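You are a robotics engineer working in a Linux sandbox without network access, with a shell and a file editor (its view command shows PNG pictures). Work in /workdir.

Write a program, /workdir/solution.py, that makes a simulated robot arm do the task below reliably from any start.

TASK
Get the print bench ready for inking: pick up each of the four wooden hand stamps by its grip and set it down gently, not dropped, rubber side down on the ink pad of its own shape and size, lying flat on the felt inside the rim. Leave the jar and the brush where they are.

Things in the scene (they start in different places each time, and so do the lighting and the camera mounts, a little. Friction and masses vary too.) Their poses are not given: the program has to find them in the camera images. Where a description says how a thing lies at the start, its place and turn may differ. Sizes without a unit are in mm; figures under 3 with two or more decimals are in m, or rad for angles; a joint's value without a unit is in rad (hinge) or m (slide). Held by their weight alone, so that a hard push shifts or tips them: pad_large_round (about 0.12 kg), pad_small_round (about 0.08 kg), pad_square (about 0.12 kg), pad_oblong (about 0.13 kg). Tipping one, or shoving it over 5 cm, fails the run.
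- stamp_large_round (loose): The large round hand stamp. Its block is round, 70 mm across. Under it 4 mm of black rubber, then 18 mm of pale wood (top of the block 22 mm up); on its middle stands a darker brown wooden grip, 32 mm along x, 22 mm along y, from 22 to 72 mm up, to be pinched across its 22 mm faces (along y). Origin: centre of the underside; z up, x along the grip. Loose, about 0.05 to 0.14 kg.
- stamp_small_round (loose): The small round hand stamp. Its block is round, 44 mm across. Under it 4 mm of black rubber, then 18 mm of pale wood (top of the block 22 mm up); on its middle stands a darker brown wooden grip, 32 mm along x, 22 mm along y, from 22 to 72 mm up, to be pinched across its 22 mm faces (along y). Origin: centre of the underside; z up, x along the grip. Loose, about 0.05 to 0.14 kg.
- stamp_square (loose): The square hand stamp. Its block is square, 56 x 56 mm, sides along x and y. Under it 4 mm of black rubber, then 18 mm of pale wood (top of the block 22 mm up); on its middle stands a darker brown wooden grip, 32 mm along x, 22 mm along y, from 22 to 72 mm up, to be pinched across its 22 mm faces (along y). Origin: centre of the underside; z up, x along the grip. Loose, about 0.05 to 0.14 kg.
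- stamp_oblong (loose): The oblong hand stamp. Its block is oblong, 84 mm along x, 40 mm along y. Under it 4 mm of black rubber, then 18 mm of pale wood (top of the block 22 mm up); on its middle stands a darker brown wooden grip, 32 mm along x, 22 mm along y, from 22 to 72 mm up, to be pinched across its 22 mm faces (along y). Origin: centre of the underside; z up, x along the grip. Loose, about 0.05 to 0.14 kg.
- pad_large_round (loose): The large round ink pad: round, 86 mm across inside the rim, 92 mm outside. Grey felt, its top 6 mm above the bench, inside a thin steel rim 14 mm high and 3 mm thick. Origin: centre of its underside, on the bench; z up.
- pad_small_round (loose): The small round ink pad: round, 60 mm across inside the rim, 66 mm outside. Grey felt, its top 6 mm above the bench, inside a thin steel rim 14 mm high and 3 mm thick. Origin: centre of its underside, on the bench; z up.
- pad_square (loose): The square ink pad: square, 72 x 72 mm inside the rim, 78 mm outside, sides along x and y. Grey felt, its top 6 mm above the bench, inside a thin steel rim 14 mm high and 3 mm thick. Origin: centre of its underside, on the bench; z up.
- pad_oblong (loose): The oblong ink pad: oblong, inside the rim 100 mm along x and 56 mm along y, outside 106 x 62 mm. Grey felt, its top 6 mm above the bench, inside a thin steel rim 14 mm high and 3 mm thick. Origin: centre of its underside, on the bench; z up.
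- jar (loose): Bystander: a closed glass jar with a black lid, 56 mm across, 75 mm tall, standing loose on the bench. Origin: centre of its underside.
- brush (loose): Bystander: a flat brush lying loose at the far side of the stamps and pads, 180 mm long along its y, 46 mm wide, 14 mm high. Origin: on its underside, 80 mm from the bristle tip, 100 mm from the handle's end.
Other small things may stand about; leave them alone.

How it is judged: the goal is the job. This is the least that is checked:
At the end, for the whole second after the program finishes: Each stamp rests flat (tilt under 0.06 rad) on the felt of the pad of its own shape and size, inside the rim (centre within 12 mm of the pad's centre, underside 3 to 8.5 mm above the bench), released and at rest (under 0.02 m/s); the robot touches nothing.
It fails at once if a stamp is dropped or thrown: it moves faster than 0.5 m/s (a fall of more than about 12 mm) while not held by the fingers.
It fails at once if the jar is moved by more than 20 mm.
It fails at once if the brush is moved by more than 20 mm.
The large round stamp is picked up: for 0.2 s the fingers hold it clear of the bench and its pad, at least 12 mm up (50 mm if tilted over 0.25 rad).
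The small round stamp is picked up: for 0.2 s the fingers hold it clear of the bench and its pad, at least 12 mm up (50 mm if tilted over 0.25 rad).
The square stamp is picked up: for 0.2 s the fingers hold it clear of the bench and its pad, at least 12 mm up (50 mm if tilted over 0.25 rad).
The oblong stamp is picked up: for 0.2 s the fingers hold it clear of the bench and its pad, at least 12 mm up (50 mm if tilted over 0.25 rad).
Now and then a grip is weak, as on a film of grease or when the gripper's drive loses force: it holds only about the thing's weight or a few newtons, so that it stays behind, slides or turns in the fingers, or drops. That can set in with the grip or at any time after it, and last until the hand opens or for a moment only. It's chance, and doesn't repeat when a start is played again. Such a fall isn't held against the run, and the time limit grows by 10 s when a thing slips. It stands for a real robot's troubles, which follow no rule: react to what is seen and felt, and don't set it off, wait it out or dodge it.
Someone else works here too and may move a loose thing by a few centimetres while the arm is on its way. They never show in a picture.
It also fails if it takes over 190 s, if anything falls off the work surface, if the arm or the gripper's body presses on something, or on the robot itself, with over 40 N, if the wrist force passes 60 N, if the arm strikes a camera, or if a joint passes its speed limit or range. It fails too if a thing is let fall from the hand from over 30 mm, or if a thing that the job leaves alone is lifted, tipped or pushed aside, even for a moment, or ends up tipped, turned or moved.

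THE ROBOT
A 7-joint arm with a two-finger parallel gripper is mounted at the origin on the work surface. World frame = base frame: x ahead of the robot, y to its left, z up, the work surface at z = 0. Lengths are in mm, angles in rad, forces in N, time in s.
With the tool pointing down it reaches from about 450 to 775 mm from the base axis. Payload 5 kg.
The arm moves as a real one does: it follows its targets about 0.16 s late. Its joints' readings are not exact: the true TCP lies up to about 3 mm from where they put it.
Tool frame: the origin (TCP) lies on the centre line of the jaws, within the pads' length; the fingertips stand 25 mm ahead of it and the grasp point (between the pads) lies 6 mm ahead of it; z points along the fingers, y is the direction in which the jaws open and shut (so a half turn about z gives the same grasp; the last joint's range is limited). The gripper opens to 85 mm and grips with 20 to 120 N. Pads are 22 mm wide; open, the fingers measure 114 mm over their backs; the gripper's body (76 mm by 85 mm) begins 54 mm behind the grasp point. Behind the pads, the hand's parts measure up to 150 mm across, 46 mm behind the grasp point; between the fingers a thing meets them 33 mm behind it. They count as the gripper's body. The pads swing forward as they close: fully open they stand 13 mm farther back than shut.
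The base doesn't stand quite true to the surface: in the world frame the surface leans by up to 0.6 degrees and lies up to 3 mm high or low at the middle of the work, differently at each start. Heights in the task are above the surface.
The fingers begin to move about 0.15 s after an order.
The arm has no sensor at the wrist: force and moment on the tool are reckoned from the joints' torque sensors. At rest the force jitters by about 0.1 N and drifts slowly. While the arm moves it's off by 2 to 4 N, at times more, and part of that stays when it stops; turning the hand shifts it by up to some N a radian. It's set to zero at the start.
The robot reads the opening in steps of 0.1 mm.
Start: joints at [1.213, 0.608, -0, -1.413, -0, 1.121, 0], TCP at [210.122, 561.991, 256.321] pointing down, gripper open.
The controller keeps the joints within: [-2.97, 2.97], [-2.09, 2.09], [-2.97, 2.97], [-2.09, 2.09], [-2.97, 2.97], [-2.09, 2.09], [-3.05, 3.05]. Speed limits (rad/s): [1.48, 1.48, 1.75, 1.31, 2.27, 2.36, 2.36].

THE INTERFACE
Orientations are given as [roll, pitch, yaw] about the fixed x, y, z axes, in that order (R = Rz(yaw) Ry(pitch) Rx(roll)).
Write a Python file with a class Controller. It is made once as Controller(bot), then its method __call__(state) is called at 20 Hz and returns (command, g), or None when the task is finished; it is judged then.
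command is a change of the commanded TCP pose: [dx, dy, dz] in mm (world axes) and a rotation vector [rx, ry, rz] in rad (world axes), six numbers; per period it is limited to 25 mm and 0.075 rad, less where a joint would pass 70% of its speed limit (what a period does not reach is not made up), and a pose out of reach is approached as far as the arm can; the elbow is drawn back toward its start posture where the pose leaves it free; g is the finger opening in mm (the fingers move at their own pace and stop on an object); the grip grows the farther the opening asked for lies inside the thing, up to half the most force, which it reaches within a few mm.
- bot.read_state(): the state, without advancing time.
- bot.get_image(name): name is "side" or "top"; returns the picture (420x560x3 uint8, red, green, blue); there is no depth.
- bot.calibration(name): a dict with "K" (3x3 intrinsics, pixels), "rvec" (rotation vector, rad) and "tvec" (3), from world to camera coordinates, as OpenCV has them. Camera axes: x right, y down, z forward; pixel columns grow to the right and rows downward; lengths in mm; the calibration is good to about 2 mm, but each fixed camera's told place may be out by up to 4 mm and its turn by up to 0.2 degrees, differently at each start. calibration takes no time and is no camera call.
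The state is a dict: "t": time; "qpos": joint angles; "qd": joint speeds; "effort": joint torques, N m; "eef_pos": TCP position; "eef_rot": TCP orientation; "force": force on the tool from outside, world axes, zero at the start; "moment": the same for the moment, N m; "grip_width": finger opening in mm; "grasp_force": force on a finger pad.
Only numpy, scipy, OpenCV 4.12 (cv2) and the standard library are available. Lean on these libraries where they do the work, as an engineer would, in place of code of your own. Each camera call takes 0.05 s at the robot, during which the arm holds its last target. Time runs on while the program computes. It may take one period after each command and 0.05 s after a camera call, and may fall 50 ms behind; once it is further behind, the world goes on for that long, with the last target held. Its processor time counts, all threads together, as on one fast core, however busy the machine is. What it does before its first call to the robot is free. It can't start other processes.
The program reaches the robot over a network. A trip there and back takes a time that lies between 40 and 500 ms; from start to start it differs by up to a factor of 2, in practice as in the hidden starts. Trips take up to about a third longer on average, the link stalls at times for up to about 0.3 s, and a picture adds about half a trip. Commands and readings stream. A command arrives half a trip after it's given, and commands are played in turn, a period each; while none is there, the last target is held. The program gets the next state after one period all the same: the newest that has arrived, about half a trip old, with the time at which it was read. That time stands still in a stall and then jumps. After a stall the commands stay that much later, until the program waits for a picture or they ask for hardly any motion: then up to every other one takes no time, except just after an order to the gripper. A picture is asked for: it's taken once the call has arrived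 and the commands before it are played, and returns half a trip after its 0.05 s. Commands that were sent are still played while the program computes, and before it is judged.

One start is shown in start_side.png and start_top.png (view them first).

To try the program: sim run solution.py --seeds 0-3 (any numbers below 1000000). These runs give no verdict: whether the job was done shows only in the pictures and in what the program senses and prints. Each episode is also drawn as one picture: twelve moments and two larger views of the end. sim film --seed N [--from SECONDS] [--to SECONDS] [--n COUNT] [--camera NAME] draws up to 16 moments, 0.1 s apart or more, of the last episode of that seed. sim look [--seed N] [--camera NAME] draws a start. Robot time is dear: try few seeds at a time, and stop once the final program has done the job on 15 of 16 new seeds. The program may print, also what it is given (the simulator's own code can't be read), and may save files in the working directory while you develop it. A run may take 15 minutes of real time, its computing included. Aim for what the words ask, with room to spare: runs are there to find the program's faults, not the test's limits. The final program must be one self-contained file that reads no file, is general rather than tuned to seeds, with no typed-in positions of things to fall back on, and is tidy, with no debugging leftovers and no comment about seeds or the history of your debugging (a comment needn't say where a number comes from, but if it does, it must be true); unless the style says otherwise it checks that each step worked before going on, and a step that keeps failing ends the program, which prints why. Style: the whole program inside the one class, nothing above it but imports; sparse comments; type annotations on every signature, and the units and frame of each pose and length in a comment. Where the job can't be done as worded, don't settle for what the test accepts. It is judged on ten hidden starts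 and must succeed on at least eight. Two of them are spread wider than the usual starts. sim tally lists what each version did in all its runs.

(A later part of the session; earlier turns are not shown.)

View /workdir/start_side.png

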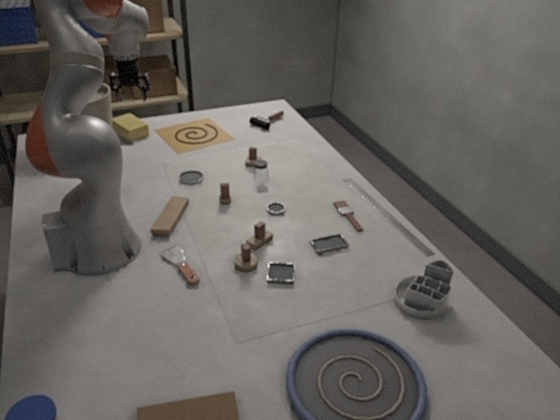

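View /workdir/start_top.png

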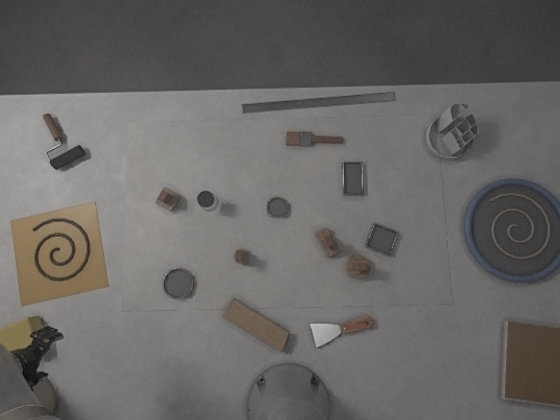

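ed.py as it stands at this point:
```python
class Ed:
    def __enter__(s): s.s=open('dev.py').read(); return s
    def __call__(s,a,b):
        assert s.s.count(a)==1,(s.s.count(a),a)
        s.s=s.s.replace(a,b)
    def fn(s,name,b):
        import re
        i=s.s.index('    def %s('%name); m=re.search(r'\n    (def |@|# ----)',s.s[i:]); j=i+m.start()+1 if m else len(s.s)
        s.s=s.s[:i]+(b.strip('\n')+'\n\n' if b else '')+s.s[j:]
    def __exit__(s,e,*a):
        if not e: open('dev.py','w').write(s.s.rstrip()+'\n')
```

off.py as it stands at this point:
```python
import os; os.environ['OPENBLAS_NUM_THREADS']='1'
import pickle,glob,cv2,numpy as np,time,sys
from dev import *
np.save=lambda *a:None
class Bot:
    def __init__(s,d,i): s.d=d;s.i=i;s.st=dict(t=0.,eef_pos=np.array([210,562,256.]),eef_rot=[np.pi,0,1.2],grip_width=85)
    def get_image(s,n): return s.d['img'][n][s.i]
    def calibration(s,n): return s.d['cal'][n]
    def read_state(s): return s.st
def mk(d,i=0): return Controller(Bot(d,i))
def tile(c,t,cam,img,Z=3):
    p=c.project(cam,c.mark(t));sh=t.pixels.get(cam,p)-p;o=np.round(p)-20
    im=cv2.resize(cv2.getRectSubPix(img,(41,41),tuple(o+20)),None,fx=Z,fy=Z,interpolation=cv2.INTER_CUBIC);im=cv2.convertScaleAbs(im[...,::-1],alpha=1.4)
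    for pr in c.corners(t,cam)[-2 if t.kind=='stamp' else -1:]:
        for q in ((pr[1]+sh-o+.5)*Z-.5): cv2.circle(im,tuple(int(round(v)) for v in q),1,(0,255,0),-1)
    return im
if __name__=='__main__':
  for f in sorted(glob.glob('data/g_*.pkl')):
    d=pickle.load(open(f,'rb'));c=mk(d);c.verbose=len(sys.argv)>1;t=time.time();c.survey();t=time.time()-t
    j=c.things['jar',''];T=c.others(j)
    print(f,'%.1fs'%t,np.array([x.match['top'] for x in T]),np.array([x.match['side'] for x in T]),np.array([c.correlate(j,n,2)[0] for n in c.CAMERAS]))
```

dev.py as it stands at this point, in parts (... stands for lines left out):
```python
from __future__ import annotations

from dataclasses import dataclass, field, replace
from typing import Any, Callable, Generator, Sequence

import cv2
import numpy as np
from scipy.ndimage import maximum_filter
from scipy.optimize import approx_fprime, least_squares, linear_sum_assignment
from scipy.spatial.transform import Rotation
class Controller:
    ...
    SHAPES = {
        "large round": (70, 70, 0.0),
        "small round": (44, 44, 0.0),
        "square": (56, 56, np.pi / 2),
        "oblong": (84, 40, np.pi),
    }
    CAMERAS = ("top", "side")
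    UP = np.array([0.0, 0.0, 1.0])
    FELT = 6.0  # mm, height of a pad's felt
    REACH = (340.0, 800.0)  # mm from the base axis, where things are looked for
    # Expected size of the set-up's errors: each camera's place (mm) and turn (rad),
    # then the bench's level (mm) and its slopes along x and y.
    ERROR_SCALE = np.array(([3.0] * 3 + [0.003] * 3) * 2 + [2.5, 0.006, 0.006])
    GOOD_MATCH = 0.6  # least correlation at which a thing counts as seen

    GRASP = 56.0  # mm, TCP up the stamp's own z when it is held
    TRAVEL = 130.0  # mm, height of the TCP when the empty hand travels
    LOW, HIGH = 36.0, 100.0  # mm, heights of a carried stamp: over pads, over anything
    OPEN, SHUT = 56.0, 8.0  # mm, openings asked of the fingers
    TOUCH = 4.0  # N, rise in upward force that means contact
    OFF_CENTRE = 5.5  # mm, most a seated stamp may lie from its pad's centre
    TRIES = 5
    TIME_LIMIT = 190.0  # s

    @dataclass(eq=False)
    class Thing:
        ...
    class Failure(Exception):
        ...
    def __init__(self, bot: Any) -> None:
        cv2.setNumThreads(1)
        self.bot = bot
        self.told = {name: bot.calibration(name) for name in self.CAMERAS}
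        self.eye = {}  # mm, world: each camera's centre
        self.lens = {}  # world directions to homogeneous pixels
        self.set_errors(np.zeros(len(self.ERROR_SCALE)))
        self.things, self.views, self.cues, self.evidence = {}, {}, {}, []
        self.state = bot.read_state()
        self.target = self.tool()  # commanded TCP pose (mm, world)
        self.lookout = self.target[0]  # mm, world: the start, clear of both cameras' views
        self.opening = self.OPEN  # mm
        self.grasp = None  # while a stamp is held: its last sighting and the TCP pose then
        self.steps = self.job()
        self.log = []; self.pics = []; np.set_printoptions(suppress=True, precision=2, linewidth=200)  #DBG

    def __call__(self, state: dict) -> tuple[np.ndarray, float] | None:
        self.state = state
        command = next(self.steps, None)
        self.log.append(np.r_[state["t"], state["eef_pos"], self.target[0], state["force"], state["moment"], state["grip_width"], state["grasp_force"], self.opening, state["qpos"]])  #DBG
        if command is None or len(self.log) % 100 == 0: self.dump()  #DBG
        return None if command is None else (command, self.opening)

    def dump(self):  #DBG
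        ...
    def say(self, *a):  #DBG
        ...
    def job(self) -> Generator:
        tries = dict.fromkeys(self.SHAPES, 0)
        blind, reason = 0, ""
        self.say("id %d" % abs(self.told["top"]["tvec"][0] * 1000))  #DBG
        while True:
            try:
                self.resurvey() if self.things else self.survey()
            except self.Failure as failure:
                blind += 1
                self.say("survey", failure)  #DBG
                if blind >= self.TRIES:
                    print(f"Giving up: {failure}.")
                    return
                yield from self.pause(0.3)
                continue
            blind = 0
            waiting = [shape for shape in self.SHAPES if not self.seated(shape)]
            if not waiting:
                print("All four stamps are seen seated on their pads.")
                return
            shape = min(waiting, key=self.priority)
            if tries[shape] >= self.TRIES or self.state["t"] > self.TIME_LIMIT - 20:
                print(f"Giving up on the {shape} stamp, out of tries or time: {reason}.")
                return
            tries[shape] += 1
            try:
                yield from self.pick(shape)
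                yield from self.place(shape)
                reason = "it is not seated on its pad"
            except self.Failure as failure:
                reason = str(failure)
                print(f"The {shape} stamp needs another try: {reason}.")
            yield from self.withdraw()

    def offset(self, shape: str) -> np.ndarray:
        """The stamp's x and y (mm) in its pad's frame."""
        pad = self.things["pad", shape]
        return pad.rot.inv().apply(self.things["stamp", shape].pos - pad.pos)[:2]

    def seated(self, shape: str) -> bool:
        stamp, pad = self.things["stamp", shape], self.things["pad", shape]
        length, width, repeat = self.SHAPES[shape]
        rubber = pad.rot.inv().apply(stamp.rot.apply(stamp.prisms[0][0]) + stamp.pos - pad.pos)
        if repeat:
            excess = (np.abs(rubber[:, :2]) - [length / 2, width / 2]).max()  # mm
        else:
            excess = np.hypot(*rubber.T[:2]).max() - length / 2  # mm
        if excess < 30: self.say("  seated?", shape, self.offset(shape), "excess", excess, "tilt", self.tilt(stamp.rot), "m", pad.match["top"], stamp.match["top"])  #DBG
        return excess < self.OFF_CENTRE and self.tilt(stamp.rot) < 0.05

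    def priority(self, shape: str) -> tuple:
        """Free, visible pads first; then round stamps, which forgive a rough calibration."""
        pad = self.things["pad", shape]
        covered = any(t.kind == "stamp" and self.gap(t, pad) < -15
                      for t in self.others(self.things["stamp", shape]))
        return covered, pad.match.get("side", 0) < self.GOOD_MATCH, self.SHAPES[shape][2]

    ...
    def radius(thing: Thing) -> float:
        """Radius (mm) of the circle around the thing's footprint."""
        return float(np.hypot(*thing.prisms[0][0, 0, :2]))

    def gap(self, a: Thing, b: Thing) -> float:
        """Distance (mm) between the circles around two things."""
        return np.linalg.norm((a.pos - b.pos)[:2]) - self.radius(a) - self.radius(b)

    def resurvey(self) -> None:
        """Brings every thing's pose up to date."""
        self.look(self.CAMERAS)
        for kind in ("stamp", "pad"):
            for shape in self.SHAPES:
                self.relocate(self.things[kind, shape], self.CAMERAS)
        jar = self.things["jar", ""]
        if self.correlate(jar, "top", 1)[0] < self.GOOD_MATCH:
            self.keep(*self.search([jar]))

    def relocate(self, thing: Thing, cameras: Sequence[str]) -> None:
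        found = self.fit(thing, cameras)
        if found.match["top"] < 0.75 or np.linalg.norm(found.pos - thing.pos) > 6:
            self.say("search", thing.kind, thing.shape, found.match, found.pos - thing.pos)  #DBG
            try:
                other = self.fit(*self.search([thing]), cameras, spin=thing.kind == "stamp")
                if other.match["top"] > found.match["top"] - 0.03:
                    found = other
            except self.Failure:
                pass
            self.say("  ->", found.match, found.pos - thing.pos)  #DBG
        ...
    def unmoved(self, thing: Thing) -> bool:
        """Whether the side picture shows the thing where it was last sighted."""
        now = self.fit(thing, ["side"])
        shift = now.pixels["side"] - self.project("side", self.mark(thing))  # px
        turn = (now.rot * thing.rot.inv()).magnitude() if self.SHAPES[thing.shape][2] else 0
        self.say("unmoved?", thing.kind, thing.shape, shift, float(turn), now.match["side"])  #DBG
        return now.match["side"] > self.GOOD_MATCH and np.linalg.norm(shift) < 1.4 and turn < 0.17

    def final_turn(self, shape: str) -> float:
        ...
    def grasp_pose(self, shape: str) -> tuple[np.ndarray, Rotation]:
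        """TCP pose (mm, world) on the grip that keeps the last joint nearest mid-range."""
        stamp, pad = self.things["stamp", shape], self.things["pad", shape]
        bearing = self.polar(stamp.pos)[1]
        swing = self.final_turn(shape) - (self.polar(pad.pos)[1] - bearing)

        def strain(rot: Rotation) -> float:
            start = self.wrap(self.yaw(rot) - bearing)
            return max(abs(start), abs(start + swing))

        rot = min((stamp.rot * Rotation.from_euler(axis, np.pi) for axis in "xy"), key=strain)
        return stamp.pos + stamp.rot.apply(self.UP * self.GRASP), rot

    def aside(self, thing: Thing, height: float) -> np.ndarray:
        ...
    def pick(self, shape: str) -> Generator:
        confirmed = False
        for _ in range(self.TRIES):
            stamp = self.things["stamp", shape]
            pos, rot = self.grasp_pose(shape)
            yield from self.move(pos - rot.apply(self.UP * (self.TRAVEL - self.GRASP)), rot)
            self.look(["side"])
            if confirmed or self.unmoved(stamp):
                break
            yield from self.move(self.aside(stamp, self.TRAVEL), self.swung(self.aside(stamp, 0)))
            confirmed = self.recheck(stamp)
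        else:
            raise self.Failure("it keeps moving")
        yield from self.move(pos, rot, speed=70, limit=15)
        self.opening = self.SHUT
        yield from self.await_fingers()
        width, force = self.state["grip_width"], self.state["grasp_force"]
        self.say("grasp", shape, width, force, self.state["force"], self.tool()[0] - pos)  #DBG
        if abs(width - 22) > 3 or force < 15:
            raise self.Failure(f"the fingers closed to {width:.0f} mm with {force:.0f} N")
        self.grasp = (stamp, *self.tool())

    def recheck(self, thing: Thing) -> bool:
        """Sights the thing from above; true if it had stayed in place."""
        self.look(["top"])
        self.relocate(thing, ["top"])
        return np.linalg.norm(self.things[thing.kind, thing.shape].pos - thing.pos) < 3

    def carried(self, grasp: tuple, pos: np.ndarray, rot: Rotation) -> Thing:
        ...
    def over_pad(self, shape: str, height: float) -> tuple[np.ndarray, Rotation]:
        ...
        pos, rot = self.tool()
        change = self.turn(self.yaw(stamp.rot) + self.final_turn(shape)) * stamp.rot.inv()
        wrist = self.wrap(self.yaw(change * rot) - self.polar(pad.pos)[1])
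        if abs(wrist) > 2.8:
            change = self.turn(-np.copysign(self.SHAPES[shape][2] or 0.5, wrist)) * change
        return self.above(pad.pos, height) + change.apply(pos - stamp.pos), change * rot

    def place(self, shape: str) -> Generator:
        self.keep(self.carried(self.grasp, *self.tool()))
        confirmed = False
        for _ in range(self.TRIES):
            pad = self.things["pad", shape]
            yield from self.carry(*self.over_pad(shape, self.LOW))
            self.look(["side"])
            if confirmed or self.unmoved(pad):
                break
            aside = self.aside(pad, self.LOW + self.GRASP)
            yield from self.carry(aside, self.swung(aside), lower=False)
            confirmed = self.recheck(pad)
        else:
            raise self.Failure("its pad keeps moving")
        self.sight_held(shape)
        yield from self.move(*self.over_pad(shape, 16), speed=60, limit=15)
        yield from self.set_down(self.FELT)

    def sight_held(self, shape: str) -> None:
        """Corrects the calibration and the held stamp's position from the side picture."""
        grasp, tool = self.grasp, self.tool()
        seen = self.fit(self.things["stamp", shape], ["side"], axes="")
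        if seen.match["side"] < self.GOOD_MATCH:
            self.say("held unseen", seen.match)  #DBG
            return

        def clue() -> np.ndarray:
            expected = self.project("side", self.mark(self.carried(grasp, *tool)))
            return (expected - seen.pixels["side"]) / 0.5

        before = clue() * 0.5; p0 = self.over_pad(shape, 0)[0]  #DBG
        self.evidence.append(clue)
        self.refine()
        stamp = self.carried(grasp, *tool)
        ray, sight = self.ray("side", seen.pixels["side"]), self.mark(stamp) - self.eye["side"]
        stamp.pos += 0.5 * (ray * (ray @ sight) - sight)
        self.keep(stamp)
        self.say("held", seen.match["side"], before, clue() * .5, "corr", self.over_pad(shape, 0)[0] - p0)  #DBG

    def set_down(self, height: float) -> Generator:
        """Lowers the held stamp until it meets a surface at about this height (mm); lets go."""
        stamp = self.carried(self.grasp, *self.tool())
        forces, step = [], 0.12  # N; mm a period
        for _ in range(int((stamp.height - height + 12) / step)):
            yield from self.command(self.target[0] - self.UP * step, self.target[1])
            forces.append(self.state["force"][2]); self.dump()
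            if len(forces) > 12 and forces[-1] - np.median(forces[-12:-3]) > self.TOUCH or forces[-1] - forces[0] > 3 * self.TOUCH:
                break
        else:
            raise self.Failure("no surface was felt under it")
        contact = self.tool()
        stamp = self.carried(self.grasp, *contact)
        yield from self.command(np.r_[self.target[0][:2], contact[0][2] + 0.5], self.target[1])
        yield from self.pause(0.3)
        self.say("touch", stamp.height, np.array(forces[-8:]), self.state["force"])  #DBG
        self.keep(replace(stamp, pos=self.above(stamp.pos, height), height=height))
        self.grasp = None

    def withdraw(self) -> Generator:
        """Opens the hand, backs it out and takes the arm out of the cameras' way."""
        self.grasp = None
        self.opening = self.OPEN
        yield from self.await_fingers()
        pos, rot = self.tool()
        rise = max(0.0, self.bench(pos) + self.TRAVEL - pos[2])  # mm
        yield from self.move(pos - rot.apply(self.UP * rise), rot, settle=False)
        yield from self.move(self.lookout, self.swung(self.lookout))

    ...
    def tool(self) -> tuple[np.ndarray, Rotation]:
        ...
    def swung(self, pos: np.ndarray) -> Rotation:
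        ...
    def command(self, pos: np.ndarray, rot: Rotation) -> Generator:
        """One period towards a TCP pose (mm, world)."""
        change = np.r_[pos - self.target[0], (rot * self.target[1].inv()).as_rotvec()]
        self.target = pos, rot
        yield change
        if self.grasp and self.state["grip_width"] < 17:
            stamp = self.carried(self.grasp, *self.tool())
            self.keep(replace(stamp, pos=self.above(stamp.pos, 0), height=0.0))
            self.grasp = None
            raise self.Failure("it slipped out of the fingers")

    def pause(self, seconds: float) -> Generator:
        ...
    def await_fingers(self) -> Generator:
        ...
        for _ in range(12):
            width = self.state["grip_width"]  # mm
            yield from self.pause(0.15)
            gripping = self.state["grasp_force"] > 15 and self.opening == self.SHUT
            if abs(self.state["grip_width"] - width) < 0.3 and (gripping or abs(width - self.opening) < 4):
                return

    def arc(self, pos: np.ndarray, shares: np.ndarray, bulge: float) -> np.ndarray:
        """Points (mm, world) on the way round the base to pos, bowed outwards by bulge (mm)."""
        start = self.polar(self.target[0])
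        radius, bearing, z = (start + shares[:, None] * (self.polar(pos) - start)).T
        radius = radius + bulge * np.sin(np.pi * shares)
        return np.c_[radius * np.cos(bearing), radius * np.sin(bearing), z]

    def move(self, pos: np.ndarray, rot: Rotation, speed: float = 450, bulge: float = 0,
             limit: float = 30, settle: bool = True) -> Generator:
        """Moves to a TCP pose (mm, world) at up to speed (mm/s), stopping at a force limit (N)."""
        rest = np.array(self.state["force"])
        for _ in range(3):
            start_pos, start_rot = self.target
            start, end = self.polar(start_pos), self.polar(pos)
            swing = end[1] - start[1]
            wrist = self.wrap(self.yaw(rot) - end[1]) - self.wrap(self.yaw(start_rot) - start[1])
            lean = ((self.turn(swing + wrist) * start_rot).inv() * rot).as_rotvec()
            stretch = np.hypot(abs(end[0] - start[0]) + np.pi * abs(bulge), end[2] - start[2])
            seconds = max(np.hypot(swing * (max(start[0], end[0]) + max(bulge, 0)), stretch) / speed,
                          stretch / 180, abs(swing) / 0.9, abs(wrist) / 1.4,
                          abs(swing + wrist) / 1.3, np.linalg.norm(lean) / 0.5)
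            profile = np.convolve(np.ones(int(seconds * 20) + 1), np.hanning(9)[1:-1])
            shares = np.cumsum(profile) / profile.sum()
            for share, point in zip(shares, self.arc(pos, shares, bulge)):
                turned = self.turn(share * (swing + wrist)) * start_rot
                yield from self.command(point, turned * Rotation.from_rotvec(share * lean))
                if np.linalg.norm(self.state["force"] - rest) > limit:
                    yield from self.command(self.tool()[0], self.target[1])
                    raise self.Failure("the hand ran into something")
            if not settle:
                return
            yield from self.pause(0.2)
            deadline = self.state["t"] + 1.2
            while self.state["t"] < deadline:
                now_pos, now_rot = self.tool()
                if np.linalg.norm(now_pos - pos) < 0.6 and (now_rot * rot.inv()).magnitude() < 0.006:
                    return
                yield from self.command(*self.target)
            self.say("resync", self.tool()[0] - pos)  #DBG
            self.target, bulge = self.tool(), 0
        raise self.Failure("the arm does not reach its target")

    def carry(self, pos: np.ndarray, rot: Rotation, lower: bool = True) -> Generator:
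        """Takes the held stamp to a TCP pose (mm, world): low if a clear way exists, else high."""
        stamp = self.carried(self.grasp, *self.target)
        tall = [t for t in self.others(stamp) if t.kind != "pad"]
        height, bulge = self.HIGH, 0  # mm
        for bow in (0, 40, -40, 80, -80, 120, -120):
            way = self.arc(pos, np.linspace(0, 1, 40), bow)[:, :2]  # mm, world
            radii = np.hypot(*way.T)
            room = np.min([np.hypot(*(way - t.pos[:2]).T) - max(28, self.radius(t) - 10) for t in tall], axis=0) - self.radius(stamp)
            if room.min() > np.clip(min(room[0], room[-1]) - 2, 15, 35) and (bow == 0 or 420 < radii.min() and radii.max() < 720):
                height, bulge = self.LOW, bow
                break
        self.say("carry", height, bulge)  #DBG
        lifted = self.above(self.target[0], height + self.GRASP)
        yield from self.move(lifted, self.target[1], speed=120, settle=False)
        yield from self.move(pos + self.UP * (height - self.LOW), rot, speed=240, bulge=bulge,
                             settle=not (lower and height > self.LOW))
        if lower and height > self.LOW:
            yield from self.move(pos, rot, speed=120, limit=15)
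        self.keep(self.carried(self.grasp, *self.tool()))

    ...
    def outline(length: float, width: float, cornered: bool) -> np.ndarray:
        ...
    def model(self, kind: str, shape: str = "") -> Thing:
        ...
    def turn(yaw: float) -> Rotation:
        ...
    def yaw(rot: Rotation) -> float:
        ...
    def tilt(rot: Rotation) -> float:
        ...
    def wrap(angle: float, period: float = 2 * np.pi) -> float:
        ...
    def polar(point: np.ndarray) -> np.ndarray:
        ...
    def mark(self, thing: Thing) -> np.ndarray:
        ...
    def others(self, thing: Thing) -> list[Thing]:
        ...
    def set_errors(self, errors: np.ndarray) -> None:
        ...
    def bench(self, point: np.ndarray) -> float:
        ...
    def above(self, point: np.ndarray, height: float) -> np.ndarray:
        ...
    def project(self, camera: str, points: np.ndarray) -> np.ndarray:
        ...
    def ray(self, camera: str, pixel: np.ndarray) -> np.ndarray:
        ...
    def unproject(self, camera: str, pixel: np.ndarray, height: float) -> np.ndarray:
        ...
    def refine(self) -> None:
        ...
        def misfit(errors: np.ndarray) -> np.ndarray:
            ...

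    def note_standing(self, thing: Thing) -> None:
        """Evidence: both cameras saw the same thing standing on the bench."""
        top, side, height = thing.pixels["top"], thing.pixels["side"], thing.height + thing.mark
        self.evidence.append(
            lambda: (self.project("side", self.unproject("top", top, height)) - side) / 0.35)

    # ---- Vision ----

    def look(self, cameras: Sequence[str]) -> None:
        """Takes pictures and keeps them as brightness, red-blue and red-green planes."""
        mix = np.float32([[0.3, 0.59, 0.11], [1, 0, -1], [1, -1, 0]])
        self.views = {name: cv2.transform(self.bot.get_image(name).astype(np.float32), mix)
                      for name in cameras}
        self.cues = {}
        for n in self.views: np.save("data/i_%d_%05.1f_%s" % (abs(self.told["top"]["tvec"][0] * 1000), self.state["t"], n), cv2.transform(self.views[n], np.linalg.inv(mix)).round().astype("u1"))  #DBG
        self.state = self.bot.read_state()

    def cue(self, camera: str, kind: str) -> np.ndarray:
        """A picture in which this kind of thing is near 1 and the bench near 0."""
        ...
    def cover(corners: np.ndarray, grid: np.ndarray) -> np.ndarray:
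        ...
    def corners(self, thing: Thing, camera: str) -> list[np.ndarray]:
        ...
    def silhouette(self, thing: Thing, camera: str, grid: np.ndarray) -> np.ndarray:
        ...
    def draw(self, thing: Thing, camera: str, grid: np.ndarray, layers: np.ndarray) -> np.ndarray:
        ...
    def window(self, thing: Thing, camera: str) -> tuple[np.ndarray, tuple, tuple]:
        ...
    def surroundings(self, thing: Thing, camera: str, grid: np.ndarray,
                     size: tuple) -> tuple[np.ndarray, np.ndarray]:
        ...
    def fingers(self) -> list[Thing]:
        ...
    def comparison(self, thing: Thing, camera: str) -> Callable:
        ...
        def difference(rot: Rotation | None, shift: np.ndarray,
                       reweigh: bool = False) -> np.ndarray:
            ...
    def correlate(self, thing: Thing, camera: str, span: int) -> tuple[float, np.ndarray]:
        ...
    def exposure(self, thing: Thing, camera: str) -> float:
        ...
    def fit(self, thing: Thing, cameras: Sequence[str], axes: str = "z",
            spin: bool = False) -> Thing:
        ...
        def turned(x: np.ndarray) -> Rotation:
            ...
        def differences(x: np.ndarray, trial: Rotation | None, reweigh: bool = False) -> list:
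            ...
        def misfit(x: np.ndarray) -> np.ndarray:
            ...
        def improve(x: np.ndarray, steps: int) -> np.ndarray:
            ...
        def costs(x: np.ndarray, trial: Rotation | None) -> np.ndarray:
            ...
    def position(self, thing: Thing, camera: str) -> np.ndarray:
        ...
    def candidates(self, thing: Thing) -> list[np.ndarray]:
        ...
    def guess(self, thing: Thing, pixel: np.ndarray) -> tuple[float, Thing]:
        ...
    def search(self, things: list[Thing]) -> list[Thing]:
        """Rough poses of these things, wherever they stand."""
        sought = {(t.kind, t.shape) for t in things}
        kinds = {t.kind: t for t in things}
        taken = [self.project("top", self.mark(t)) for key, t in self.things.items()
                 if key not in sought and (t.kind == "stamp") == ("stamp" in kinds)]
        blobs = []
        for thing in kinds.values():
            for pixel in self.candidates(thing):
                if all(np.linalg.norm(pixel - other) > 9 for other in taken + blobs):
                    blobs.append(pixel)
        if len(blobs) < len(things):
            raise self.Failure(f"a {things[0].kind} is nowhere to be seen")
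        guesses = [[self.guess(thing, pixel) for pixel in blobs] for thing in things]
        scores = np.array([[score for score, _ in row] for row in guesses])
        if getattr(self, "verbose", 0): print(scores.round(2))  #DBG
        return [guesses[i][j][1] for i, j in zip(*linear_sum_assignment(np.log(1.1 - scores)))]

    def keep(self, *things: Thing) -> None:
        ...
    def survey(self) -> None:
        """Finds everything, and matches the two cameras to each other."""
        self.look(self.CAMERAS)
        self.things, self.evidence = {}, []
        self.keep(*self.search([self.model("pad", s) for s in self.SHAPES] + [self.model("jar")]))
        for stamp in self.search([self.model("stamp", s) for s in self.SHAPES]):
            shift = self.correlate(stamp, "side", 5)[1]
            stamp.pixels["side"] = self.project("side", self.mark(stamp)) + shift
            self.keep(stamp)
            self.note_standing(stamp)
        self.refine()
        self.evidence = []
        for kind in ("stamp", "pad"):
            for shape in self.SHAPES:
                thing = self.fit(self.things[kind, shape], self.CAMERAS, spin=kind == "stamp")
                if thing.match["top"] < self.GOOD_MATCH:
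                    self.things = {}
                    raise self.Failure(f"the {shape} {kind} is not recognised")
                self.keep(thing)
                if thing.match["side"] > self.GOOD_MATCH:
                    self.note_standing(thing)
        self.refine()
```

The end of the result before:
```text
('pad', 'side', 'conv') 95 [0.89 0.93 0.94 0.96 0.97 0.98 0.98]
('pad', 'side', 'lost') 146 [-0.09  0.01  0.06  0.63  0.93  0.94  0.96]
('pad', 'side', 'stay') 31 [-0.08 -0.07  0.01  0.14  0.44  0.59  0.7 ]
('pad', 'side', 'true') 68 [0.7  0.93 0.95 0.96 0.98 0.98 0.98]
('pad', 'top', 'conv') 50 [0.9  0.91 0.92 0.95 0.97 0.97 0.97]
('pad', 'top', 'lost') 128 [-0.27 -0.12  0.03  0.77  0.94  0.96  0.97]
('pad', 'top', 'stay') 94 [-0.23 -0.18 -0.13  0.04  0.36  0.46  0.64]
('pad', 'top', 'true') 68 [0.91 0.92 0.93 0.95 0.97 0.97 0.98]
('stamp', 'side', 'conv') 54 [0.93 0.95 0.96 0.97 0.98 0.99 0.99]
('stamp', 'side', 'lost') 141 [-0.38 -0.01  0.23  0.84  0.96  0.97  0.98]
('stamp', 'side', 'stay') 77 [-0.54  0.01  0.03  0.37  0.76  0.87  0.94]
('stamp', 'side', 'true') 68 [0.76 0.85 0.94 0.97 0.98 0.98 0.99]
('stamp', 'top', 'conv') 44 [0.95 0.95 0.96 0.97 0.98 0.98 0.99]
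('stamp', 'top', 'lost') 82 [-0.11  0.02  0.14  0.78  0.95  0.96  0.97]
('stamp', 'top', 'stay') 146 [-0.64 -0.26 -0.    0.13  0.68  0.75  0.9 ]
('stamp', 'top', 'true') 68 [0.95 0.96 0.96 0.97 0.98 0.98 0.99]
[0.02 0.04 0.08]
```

```bash
cd /workdir; python3 - <<'E'
from ed import Ed
with Ed() as r:
    r("GOOD_MATCH = 0.6  # least correlation at which a thing counts as seen","GOOD_MATCH = 0.72  # least match at which a thing counts as seen")
    r("LOW, HIGH = 36.0, 100.0  # mm, heights of a carried stamp: over pads, over anything","""# Heights (mm) at which a stamp clears pads, and clears anything, even if it has
    # slid down to the fingertips.
    LOW, HIGH = 56.0, 118.0""")
    r("TOUCH = 4.0","TOUCH = 2.5")
    r('''        self.steps = self.job()
''','''        self.faltered = False  # whether the present grasp has weakened or slipped
        self.landing = None  # the last clean grasp and the TCP pose at its touch-down
        self.steps = self.job()
''')
    r.fn('offset','''
    def excess(self, stamp: Thing, pad: Thing) -> float:
        """How much (mm) of the pad's 8 mm of play the stamp takes up."""
        length, width, repeat = self.SHAPES[pad.shape]
        corners = stamp.rot.apply(stamp.prisms[0][0]) + stamp.pos  # mm, world
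        rubber = pad.rot.inv().apply(corners - pad.pos)[:, :2]  # mm, pad's frame
        if repeat:
            return (np.abs(rubber) - [length / 2, width / 2]).max()
        return np.hypot(*rubber.T).max() - length / 2
''')
    r.fn('seated','''
    def seated(self, shape: str) -> bool:
        stamp, pad = self.things["stamp", shape], self.things["pad", shape]
        return self.excess(stamp, pad) < self.OFF_CENTRE and self.tilt(stamp.rot) < 0.05
''')
    r('''            if not waiting:
''','''            self.say("STATUS", *["| %s e=%.1f h=%.0f t=%.2f m=%.2f,%.2f" % (s, self.excess(a, b), a.height, self.tilt(a.rot), a.match["top"], b.match["top"]) for s in self.SHAPES for a, b in [(self.things["stamp", s], self.things["pad", s])] if self.excess(a, b) < 40 or a.height])  #DBG
            if not waiting:
''')
    r('''            shape = min(waiting, key=self.priority)
''','''            shape = min(waiting, key=self.priority)
            if self.things["stamp", shape].match["top"] < self.GOOD_MATCH:
                print(f"Giving up: the {shape} stamp is not seen standing anywhere.")
                return
''')
    r('''        return covered, pad.match.get("side", 0) < self.GOOD_MATCH, self.SHAPES[shape][2]
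''','''        hidden = min(self.exposure(t, "side") for t in (stamp, pad)) < 0.6
        return (stamp.match["top"] < self.GOOD_MATCH, covered, hidden, self.SHAPES[shape][2],
                np.linalg.norm(stamp.pos - pad.pos))
''')
    r('''        pad = self.things["pad", shape]
        covered = any(t.kind == "stamp" and self.gap(t, pad) < -15
                      for t in self.others(self.things["stamp", shape]))
''','''        stamp, pad = self.things["stamp", shape], self.things["pad", shape]
        covered = any(t.kind == "stamp" and self.gap(t, pad) < -10 for t in self.others(stamp))
''')
    r.fn('resurvey','''
    def resurvey(self) -> None:
        """Brings every thing's pose up to date."""
        self.look(self.CAMERAS)
        for kind in ("stamp", "pad"):
            for shape in self.SHAPES:
                self.relocate(self.things[kind, shape])
        for shape in self.SHAPES:
            self.keep(self.rested(self.things["stamp", shape]))
        jar = self.things["jar", ""]
        if self.correlate(jar, "top", 1)[0] < 0.6:
            self.keep(*self.search([jar]))
        if self.landing:
            self.note_landing(*self.landing)
        self.landing = None
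''')
    r.fn('relocate','''
    def track(self, thing: Thing, cameras: Sequence[str]) -> Thing:
        """Fits the thing where it was, or nearby if it matches better there."""
        first = cameras[0]
        found = self.fit(thing, cameras)
        shift = self.correlate(thing, first, 8)[1]  # px
        if np.abs(shift).max() > 1.5:
            nearby = replace(thing, pixels={first: self.project(first, self.mark(thing)) + shift})
            nearby = self.fit(replace(nearby, pos=self.position(nearby, first)), cameras)
            if nearby.match[first] > found.match[first] + 0.01:
                return nearby
        return found

    def relocate(self, thing: Thing) -> None:
        found = self.track(thing, self.CAMERAS)
        if found.match["top"] < 0.9 and (thing.kind == "stamp" or found.match["top"] < 0.8):
            self.say("search", thing.kind, thing.shape, found.match["top"], found.pos - thing.pos)  #DBG
            for guess in self.search([thing]):
                other = self.fit(guess, self.CAMERAS, spin=thing.kind == "stamp")
                if other.match["top"] > max(0.87, found.match["top"]):
                    found = other
                self.say("  ->", other.match["top"], other.pos - thing.pos)  #DBG
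        if np.linalg.norm(found.pos - thing.pos) > 4:
            found = self.fit(found, self.CAMERAS, spin=thing.kind == "stamp")
            self.say("MOVED", thing.kind, thing.shape, found.match["top"], found.pos - thing.pos, self.yaw(found.rot) - self.yaw(thing.rot))  #DBG
        if thing.kind == "pad" and found.match["top"] < 0.5:
            raise self.Failure(f"the {thing.shape} pad is not recognised")
        self.keep(found)

    def rested(self, stamp: Thing) -> Thing:
        """The stamp with its height and tilt: flat on bench or felt, or perched on a rim."""
        pads = [t for t in self.others(stamp) if t.kind == "pad" and self.gap(stamp, t) < 0]
        flat = replace(stamp, rot=self.turn(self.yaw(stamp.rot)), height=0.0)
        if any(self.excess(flat, pad) < 7 for pad in pads):
            flat.height = self.FELT
        elif pads and self.exposure(stamp, "side") > 0.5:
            free = self.fit(self.fit(stamp, self.CAMERAS, "xyz"), self.CAMERAS, "xyz")
            trials = [replace(free, height=height) for height in np.arange(17.0)]
            free = min(trials, key=lambda t: np.linalg.norm(
                self.position(t, "top") - self.position(t, "side")))
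            if self.tilt(free.rot) > 0.09:
                flat = free
            elif free.height > 5:
                flat.height = free.height
        return replace(flat, pos=self.position(flat, "top"))
''')
    r('''        now = self.fit(thing, ["side"])
''','''        now = self.track(thing, ["side"])
''')
    r('''float(turn), now.match["side"])''','''float(turn), now.match["side"], self.exposure(thing, "side"))''')
    r('''        return now.match["side"] > self.GOOD_MATCH and np.linalg.norm(shift) < 1.4 and turn < 0.17
''','''        seen = now.match["side"] > self.GOOD_MATCH and self.exposure(thing, "side") > 0.35
        return seen and np.linalg.norm(shift) < 1.4 and turn < (0.09 if thing.kind == "pad" else 0.25)
''')
    r('''        self.look(["top"])
        self.relocate(thing, ["top"])
''','''        self.look(self.CAMERAS)
        self.relocate(thing)
''')
    r('''            raise self.Failure(f"a {things[0].kind} is nowhere to be seen")
''','''            return []
''')
    r('''        return [guesses[i][j][1] for i, j in zip(*linear_sum_assignment(np.log(1.1 - scores)))]
''','''        pairs = zip(*linear_sum_assignment(np.log(1.1 - scores)))
        return [guesses[i][j][1] for i, j in pairs if scores[i, j] > 0.55]
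''')
    r("Rough poses of these things, wherever they stand.","Rough poses of those of the things that can be found anywhere.")
    r('''        self.refine()
        self.evidence = []
''','''        missing = [f"{shape} {kind}" for kind in ("stamp", "pad") for shape in self.SHAPES
                   if (kind, shape) not in self.things]
        if missing:
            self.things = {}
            raise self.Failure(f"not found: {', '.join(missing)}")
        self.refine()
        self.evidence = []
''')
    r('''        jar = self.things["jar", ""]
        if self.correlate(jar, "top", 1)[0] < 0.6:
            self.keep(*self.search([jar]))
''','''        jar = self.things.get(("jar", ""))
        if jar is None or self.correlate(jar, "top", 1)[0] < 0.6:
            self.keep(*self.search([self.model("jar")]))
''')
    r('''            if confirmed or self.unmoved(stamp):
                break
''','''            if confirmed or self.unmoved(stamp):
                before = self.fit(stamp, ["side"], axes="")
                break
''')
    r('''        width, force = self.state["grip_width"], self.state["grasp_force"]
''','''        self.look(["side"])
        width, force = self.state["grip_width"], self.state["grasp_force"]
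''')
    r('''        self.say("grasp", shape, width, force, self.state["force"], self.tool()[0] - pos)  #DBG
''','')
    r('''        self.grasp = (stamp, *self.tool())
''','''        self.grasp, self.faltered = (stamp, *self.tool()), False
        self.note_pinch(before)
''')
    r('''            if confirmed or self.unmoved(pad):
''','''            seen = self.sight_held(shape)
            if confirmed or self.unmoved(pad):
''')
    r('''            yield from self.carry(*self.over_pad(shape, self.LOW))
''','''            self.keep(self.carried(self.grasp, *self.tool()))
            yield from self.carry(*self.over_pad(shape, self.LOW))
''')
    r('''    def place(self, shape: str) -> Generator:
        self.keep(self.carried(self.grasp, *self.tool()))
''','''    def place(self, shape: str) -> Generator:
''')
    r('''        self.sight_held(shape)
        yield from self.move(*self.over_pad(shape, 16), speed=60, limit=15)
        yield from self.set_down(self.FELT)
''','''        # A stamp that may have slid unseen is felt down all the way.
        height = 45 if self.faltered and not seen else 16  # mm
        yield from self.move(*self.over_pad(shape, height), speed=70, limit=12)
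        yield from self.feel_down(height + 8)
        stamp = self.carried(self.grasp, *self.tool())
        self.say("touch", stamp.height, "r", self.polar(stamp.pos)[0], "peak", max(l[9] for l in self.log[-15:]))  #DBG
        self.keep(replace(stamp, pos=self.above(pad.pos, self.FELT), height=self.FELT))
        self.landing = None if self.faltered else (self.grasp, self.tool())
''')
    r.fn('sight_held','''
    def sight_held(self, shape: str) -> bool:
        """Corrects the held stamp's position from the side picture, if it shows there."""
        grasp, tool, stamp = self.grasp, self.tool(), self.things["stamp", shape]
        seen = self.fit(stamp, ["side"], axes="")
        if seen.match["side"] < 0.93 or self.faltered or np.linalg.norm(seen.pos - stamp.pos) > 9:
            fits = [self.fit(replace(stamp, pos=stamp.pos - self.UP * slide), ["side"], axes="")
                    for slide in (8, 16, 24, 32)]
            seen = max([seen, *fits], key=lambda t: t.match["side"] + 0.02 * (t is seen))
        if seen.match["side"] < self.GOOD_MATCH or self.exposure(stamp, "side") < 0.3:
            self.say("HELD UNSEEN", seen.match["side"], self.exposure(stamp, "side"))  #DBG
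            return False

        def clue() -> np.ndarray:
            expected = self.project("side", self.mark(self.carried(grasp, *tool)))
            return (expected - seen.pixels["side"]) / 0.5

        def miss() -> np.ndarray:
            """From where the stamp should be to the camera's line of sight (mm, world)."""
            ray, sight = self.ray("side", seen.pixels["side"]), self.mark(stamp) - self.eye["side"]
            return ray * (ray @ sight) - sight

        before = miss(); p0 = self.over_pad(shape, 0)[0]  #DBG
        self.faltered |= np.linalg.norm(miss()) > 7
        if self.faltered:
            ray, shift = self.ray("side", seen.pixels["side"]), miss()
            stamp.pos = stamp.pos + shift - ray * (shift[:2] @ ray[:2]) / (ray[:2] @ ray[:2])
        else:
            self.evidence.append(clue)
            self.refine()
            stamp = self.carried(grasp, *tool)
            stamp.pos = stamp.pos + miss() / 2
        self.keep(stamp)
        self.say("held", "FALTERED" * bool(self.faltered), seen.match["side"], before, "corr", self.over_pad(shape, 0)[0] - p0)  #DBG
        return True
''')
    r.fn('set_down','''
    def feel_down(self, depth: float) -> Generator:
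        """Lowers the hand by up to a depth (mm), until the stamp bears on something."""
        floor, forces = self.target[0][2] - depth, []  # mm, world z; N
        deadline = self.state["t"] + depth
        while self.target[0][2] > floor and self.state["t"] < deadline:
            pos = self.tool()[0]
            forces.append(self.state["force"][2])
            if forces[-1] - np.median(forces[-16:]) > self.TOUCH or forces[-1] - forces[0] > 8:
                yield from self.command(np.r_[self.target[0][:2], pos[2] + 0.1], self.target[1])
                yield from self.pause(0.25)
                return
            # The arm is stiff, most of all near its base. Bounding the command's lead
            # (mm) over the last reading bounds the contact force, however late the link.
            lead = 0.6 * (self.polar(pos)[0] / 430) ** 1.2
            z = max(self.target[0][2] - lead / 5, pos[2] - lead)  # mm, world
            yield from self.command(np.r_[self.target[0][:2], z], self.target[1])
        raise self.Failure("no surface was felt under it")
''')
    r('''    # ---- Vision ----
''','''    def note_pinch(self, before: Thing) -> None:
        """Evidence: the closing fingers shifted the stamp by the error of the aim."""
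        grasp = self.grasp
        after = self.fit(grasp[0], ["side"], axes="")
        shift = after.pixels["side"] - before.pixels["side"]  # px

        def clue() -> np.ndarray:
            ends = np.array([self.position(grasp[0], "top"), self.carried(grasp, *grasp[1:]).pos])
            return (np.diff(self.project("side", ends), axis=0)[0] - shift) / 0.25

        self.say("pinch", shift, after.match["side"], self.state["grip_width"], self.state["grasp_force"])  #DBG
        if min(before.match["side"], after.match["side"]) > 0.85 and np.abs(shift).max() < 4:
            self.evidence.append(clue)
            self.refine()

    def note_landing(self, grasp: tuple, tool: tuple) -> None:
        """Evidence: where a stamp set down at this TCP pose (mm, world) is seen to stand."""
        stamp = self.things["stamp", grasp[0].shape]

        def clue() -> np.ndarray:
            return (self.carried(grasp, *tool).pos - self.position(stamp, "top")) / 1.2

        if stamp.height == self.FELT and np.abs(clue()).max() < 6:
            self.evidence.append(clue)
            self.refine()

    # ---- Vision ----
''')
    r('''        if self.grasp and self.state["grip_width"] < 17:
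            stamp = self.carried(self.grasp, *self.tool())
            self.keep(replace(stamp, pos=self.above(stamp.pos, 0), height=0.0))
            self.grasp = None
            raise self.Failure("it slipped out of the fingers")
''','''        if self.grasp:
            if not self.faltered and self.state["grasp_force"] < 15: self.say("WEAK")  #DBG
            self.faltered |= self.state["grasp_force"] < 15
            if self.state["grip_width"] < 17:
                raise self.Failure("it slipped out of the fingers")
''')
    r('''        self.grasp = None
        self.opening = self.OPEN
''','''        if self.grasp:
            stamp, self.grasp = self.carried(self.grasp, *self.tool()), None
            if self.state["grip_width"] > 17 and not self.landed:
                with suppress(self.Failure):
                    yield from self.move(self.target[0] + self.UP * 2, self.target[1], limit=60)
                    yield from self.feel_down(stamp.height + 8)
            self.keep(replace(stamp, pos=self.above(stamp.pos, self.FELT), height=self.FELT))
        self.opening = self.OPEN
''')
    r('''        stamp = self.carried(self.grasp, *self.tool())
        self.say("touch"''','''        stamp = self.carried(self.grasp, *self.tool())  #DBG
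        self.say("touch"''')
    r('''        self.keep(replace(stamp, pos=self.above(pad.pos, self.FELT), height=self.FELT))
        self.landing = None if self.faltered else (self.grasp, self.tool())
''','''        self.landing = self.grasp, self.tool()
''')
    r("not self.landed","not self.landing")
    r("        if self.landing:\n","        if self.landing and not self.faltered:\n")
    r("the last clean grasp","the last grasp")
    r("from dataclasses","from contextlib import suppress\nfrom dataclasses")
    r('"""Opens the hand, backs it out and takes the arm out of the cameras\' way."""','"""Lets go, never in mid-air, and takes the arm out of the cameras\' way."""')
    r('''        command = next(self.steps, None)
''','''        try:
            command = next(self.steps, None)
        except self.Failure as failure:
            print(f"Giving up: {failure}.")
            return None
''')
    # path family
    r("shares: np.ndarray, bulge: float)","shares: np.ndarray, bulge: Sequence[float])")
    r('''"""Points (mm, world) on the way round the base to pos, bowed outwards by bulge (mm)."""''','''"""Points on the way round the base to pos (mm, world); bulge is a bow and an S (mm)."""''')
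    r("radius + bulge * np.sin(np.pi * shares)","radius + np.sin(np.pi * np.outer(shares, [1, 2])) @ bulge")
    r("speed: float = 450, bulge: float = 0,\n             limit","speed: float = 450,\n             bulge: Sequence[float] = (0, 0), limit")
    r('''            stretch = np.hypot(abs(end[0] - start[0]) + np.pi * abs(bulge), end[2] - start[2])
            seconds = max(np.hypot(swing * (max(start[0], end[0]) + max(bulge, 0)), stretch) / speed,
                          stretch / 180,''','''            way = self.arc(pos, np.linspace(0, 1, 21), bulge)
            # Lengths (mm) the way would have at its fastest pace: in all, and by the elbow.
            length = 20 * np.linalg.norm(np.diff(way, axis=0), axis=1).max()
            stretch = 20 * np.hypot(np.diff(np.hypot(*way.T[:2])), np.diff(way[:, 2])).max()
            seconds = max(length / speed, stretch / 180,''')
    r("self.tool(), 0\n","self.tool(), (0, 0)\n")
    i=r.s.index("        tall = [t for"); j=r.s.index('        self.say("carry"')
    r.s=r.s[:i]+'''        tall = [t for t in self.others(stamp) if t.kind != "pad"]

        def rate(bulge: tuple) -> tuple[bool, float]:
            """Whether the way passes close to a tall thing, and its cost (mm)."""
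            way = self.arc(pos, np.linspace(0, 1, 40), bulge)[:, :2]  # mm, world
            radii = np.hypot(*way.T)
            if any(bulge) and (radii.min() < min(420, radii[0], radii[-1])
                               or radii.max() > max(720, radii[0], radii[-1])):
                return True, np.inf
            room = np.array([np.hypot(*(way - t.pos[:2]).T) - (28 if t.kind == "jar" else 20)
                             for t in tall]) - self.radius(stamp)  # mm
            wanted = np.clip(room[:, [0, -1]].min(1) - 3, 22, 40)  # mm
            lack = np.maximum(wanted - room.min(1), 0).sum()
            return lack > 0, np.hypot(*np.diff(way, axis=0).T).sum() + 3 * lack

        bulge = min(product(range(-150, 151, 30), range(-60, 61, 30)), key=rate)
        height = self.HIGH if rate(bulge)[0] or ("jar", "") not in self.things else self.LOW
'''+r.s[j:]
    r('''        self.state = self.bot.read_state()

''','''        self.state = self.bot.read_state()
        import pickle; self.state["t"] and pickle.dump(dict(cal=self.told, errors=self.errors, state=self.state, things=[vars(t) for t in self.things.values()], img={n: [cv2.transform(self.views[n], np.linalg.inv(mix)).round().astype("u1")] for n in self.views}), open("data/s_%d_%05.1f.pkl" % (abs(self.told["top"]["tvec"][0] * 1000), self.state["t"]), "wb"))  #DBG

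''')
    r.s=''.join(l for l in r.s.splitlines(True) if 'np.save(' not in l)
E
rm data/i_*; python3 off.py | cut -c1-24,105- | paste - - ; sim run dev.py --seeds 0-2
```

```text
data/g_10927.pkl 1.4s [0] [0.75 0.87]	data/g_11310.pkl 1.3s [0] [0.85 0.91]
data/g_15270.pkl 1.3s [0] [0.84 0.89]	data/g_16202.pkl 1.4s [0] [0.73 0.56]
data/g_1873.pkl 1.4s [0. [0.8 0.9]	data/g_208.pkl 1.3s [0.9[0.81 0.9 ]
data/g_22133.pkl 1.4s [0] [0.83 0.91]	data/g_22962.pkl 1.3s [0] [0.81 0.92]
data/g_23743.pkl 1.3s [0] [0.79 0.87]	data/g_2736.pkl 1.4s [0. [0.77 0.92]
data/g_3006.pkl 1.4s [0. [0.76 0.63]	data/g_3052.pkl 1.4s [0. [0.79 0.92]
data/g_32043.pkl 1.2s [0] [0.85 0.93]	data/g_34015.pkl 1.5s [0] [0.76 0.69]
data/g_6199.pkl 1.4s [0. [0.86 0.91]	data/g_6788.pkl 1.4s [0. [0.77 0.92]
data/g_9143.pkl 1.3s [0. [0.88 0.9 ]	
seed 0: stopped at 7.92 s: the program stopped with an error, or used up its computing time (7.92 s, 1.23 s of it while the program computed)
  peaks (forces smoothed over 0.04 s; joint_speed as a share of its limit): {'wrist_N': 5.63, 'joint_speed': 0.42}
  printed:
    Traceback (most recent call last):
      File "/workdir/dev.py", line 85, in __call__
        command = next(self.steps, None)
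      File "/workdir/dev.py", line 130, in job
        yield from self.place(shape)
      File "/workdir/dev.py", line 314, in place
        yield from self.carry(*self.over_pad(shape, self.LOW))
      File "/workdir/dev.py", line 499, in carry
        bulge = min(product(range(-150, 151, 30), range(-60, 61, 30)), key=rate)
                    ^^^^^^^
    NameError: name 'product' is not defined
    0.0 id 11310
    0.4 STATUS
    5.1 unmoved? stamp large round [0.32 0.27] 0.0 0.98 0.92
    7.9 pinch [-0.04 -0.4 ] 0.96 22.18 55.32
seed 1: stopped at 21.30 s: the program stopped with an error, or used up its computing time (21.3 s, 1.82 s of it while the program computed)
  peaks (forces smoothed over 0.04 s; joint_speed as a share of its limit): {'wrist_N': 10.09, 'joint_speed': 0.46}
  printed:
    Traceback (most recent call last):
      File "/workdir/dev.py", line 85, in __call__
        command = next(self.steps, None)
      File "/workdir/dev.py", line 130, in job
        yield from self.place(shape)
      File "/workdir/dev.py", line 314, in place
        yield from self.carry(*self.over_pad(shape, self.LOW))
      File "/workdir/dev.py", line 499, in carry
        bulge = min(product(range(-150, 151, 30), range(-60, 61, 30)), key=rate)
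                    ^^^^^^^
    NameError: name 'product' is not defined
    0.0 id 9143
    0.4 STATUS
    5.0 unmoved? stamp small round [0.09 0.87] 0.0 0.98 0.87
    The small round stamp needs another try: the fingers closed to 22 mm with 2 N.
    14.6 STATUS
    18.5 unmoved? stamp small round [0.22 0.43] 0.0 0.98 0.86
    21.2 pinch [-0.19 -0.22] 0.89 21.89 57.13
seed 2: stopped at 6.68 s: the program stopped with an error, or used up its computing time (6.68 s, 1.27 s of it while the program computed)
  peaks (forces smoothed over 0.04 s; joint_speed as a share of its limit): {'wrist_N': 14.24, 'joint_speed': 0.42}
  printed:
    Traceback (most recent call last):
      File "/workdir/dev.py", line 85, in __call__
        command = next(self.steps, None)
      File "/workdir/dev.py", line 130, in job
        yield from self.place(shape)
      File "/workdir/dev.py", line 314, in place
        yield from self.carry(*self.over_pad(shape, self.LOW))
      File "/workdir/dev.py", line 499, in carry
        bulge = min(product(range(-150, 151, 30), range(-60, 61, 30)), key=rate)
                    ^^^^^^^
    NameError: name 'product' is not defined
    0.0 id 22133
    0.5 STATUS
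    3.8 unmoved? stamp small round [-0.02  0.69] 0.0 0.98 0.96
    6.6 pinch [0.51 0.28] 0.92 23.33 54.84
seed 0 drawn, picture: /workdir/pics/film_23_0.png
seed 1 drawn, picture: /workdir/pics/film_23_1.png
seed 2 drawn, picture: /workdir/pics/film_23_2.png
3 run
```

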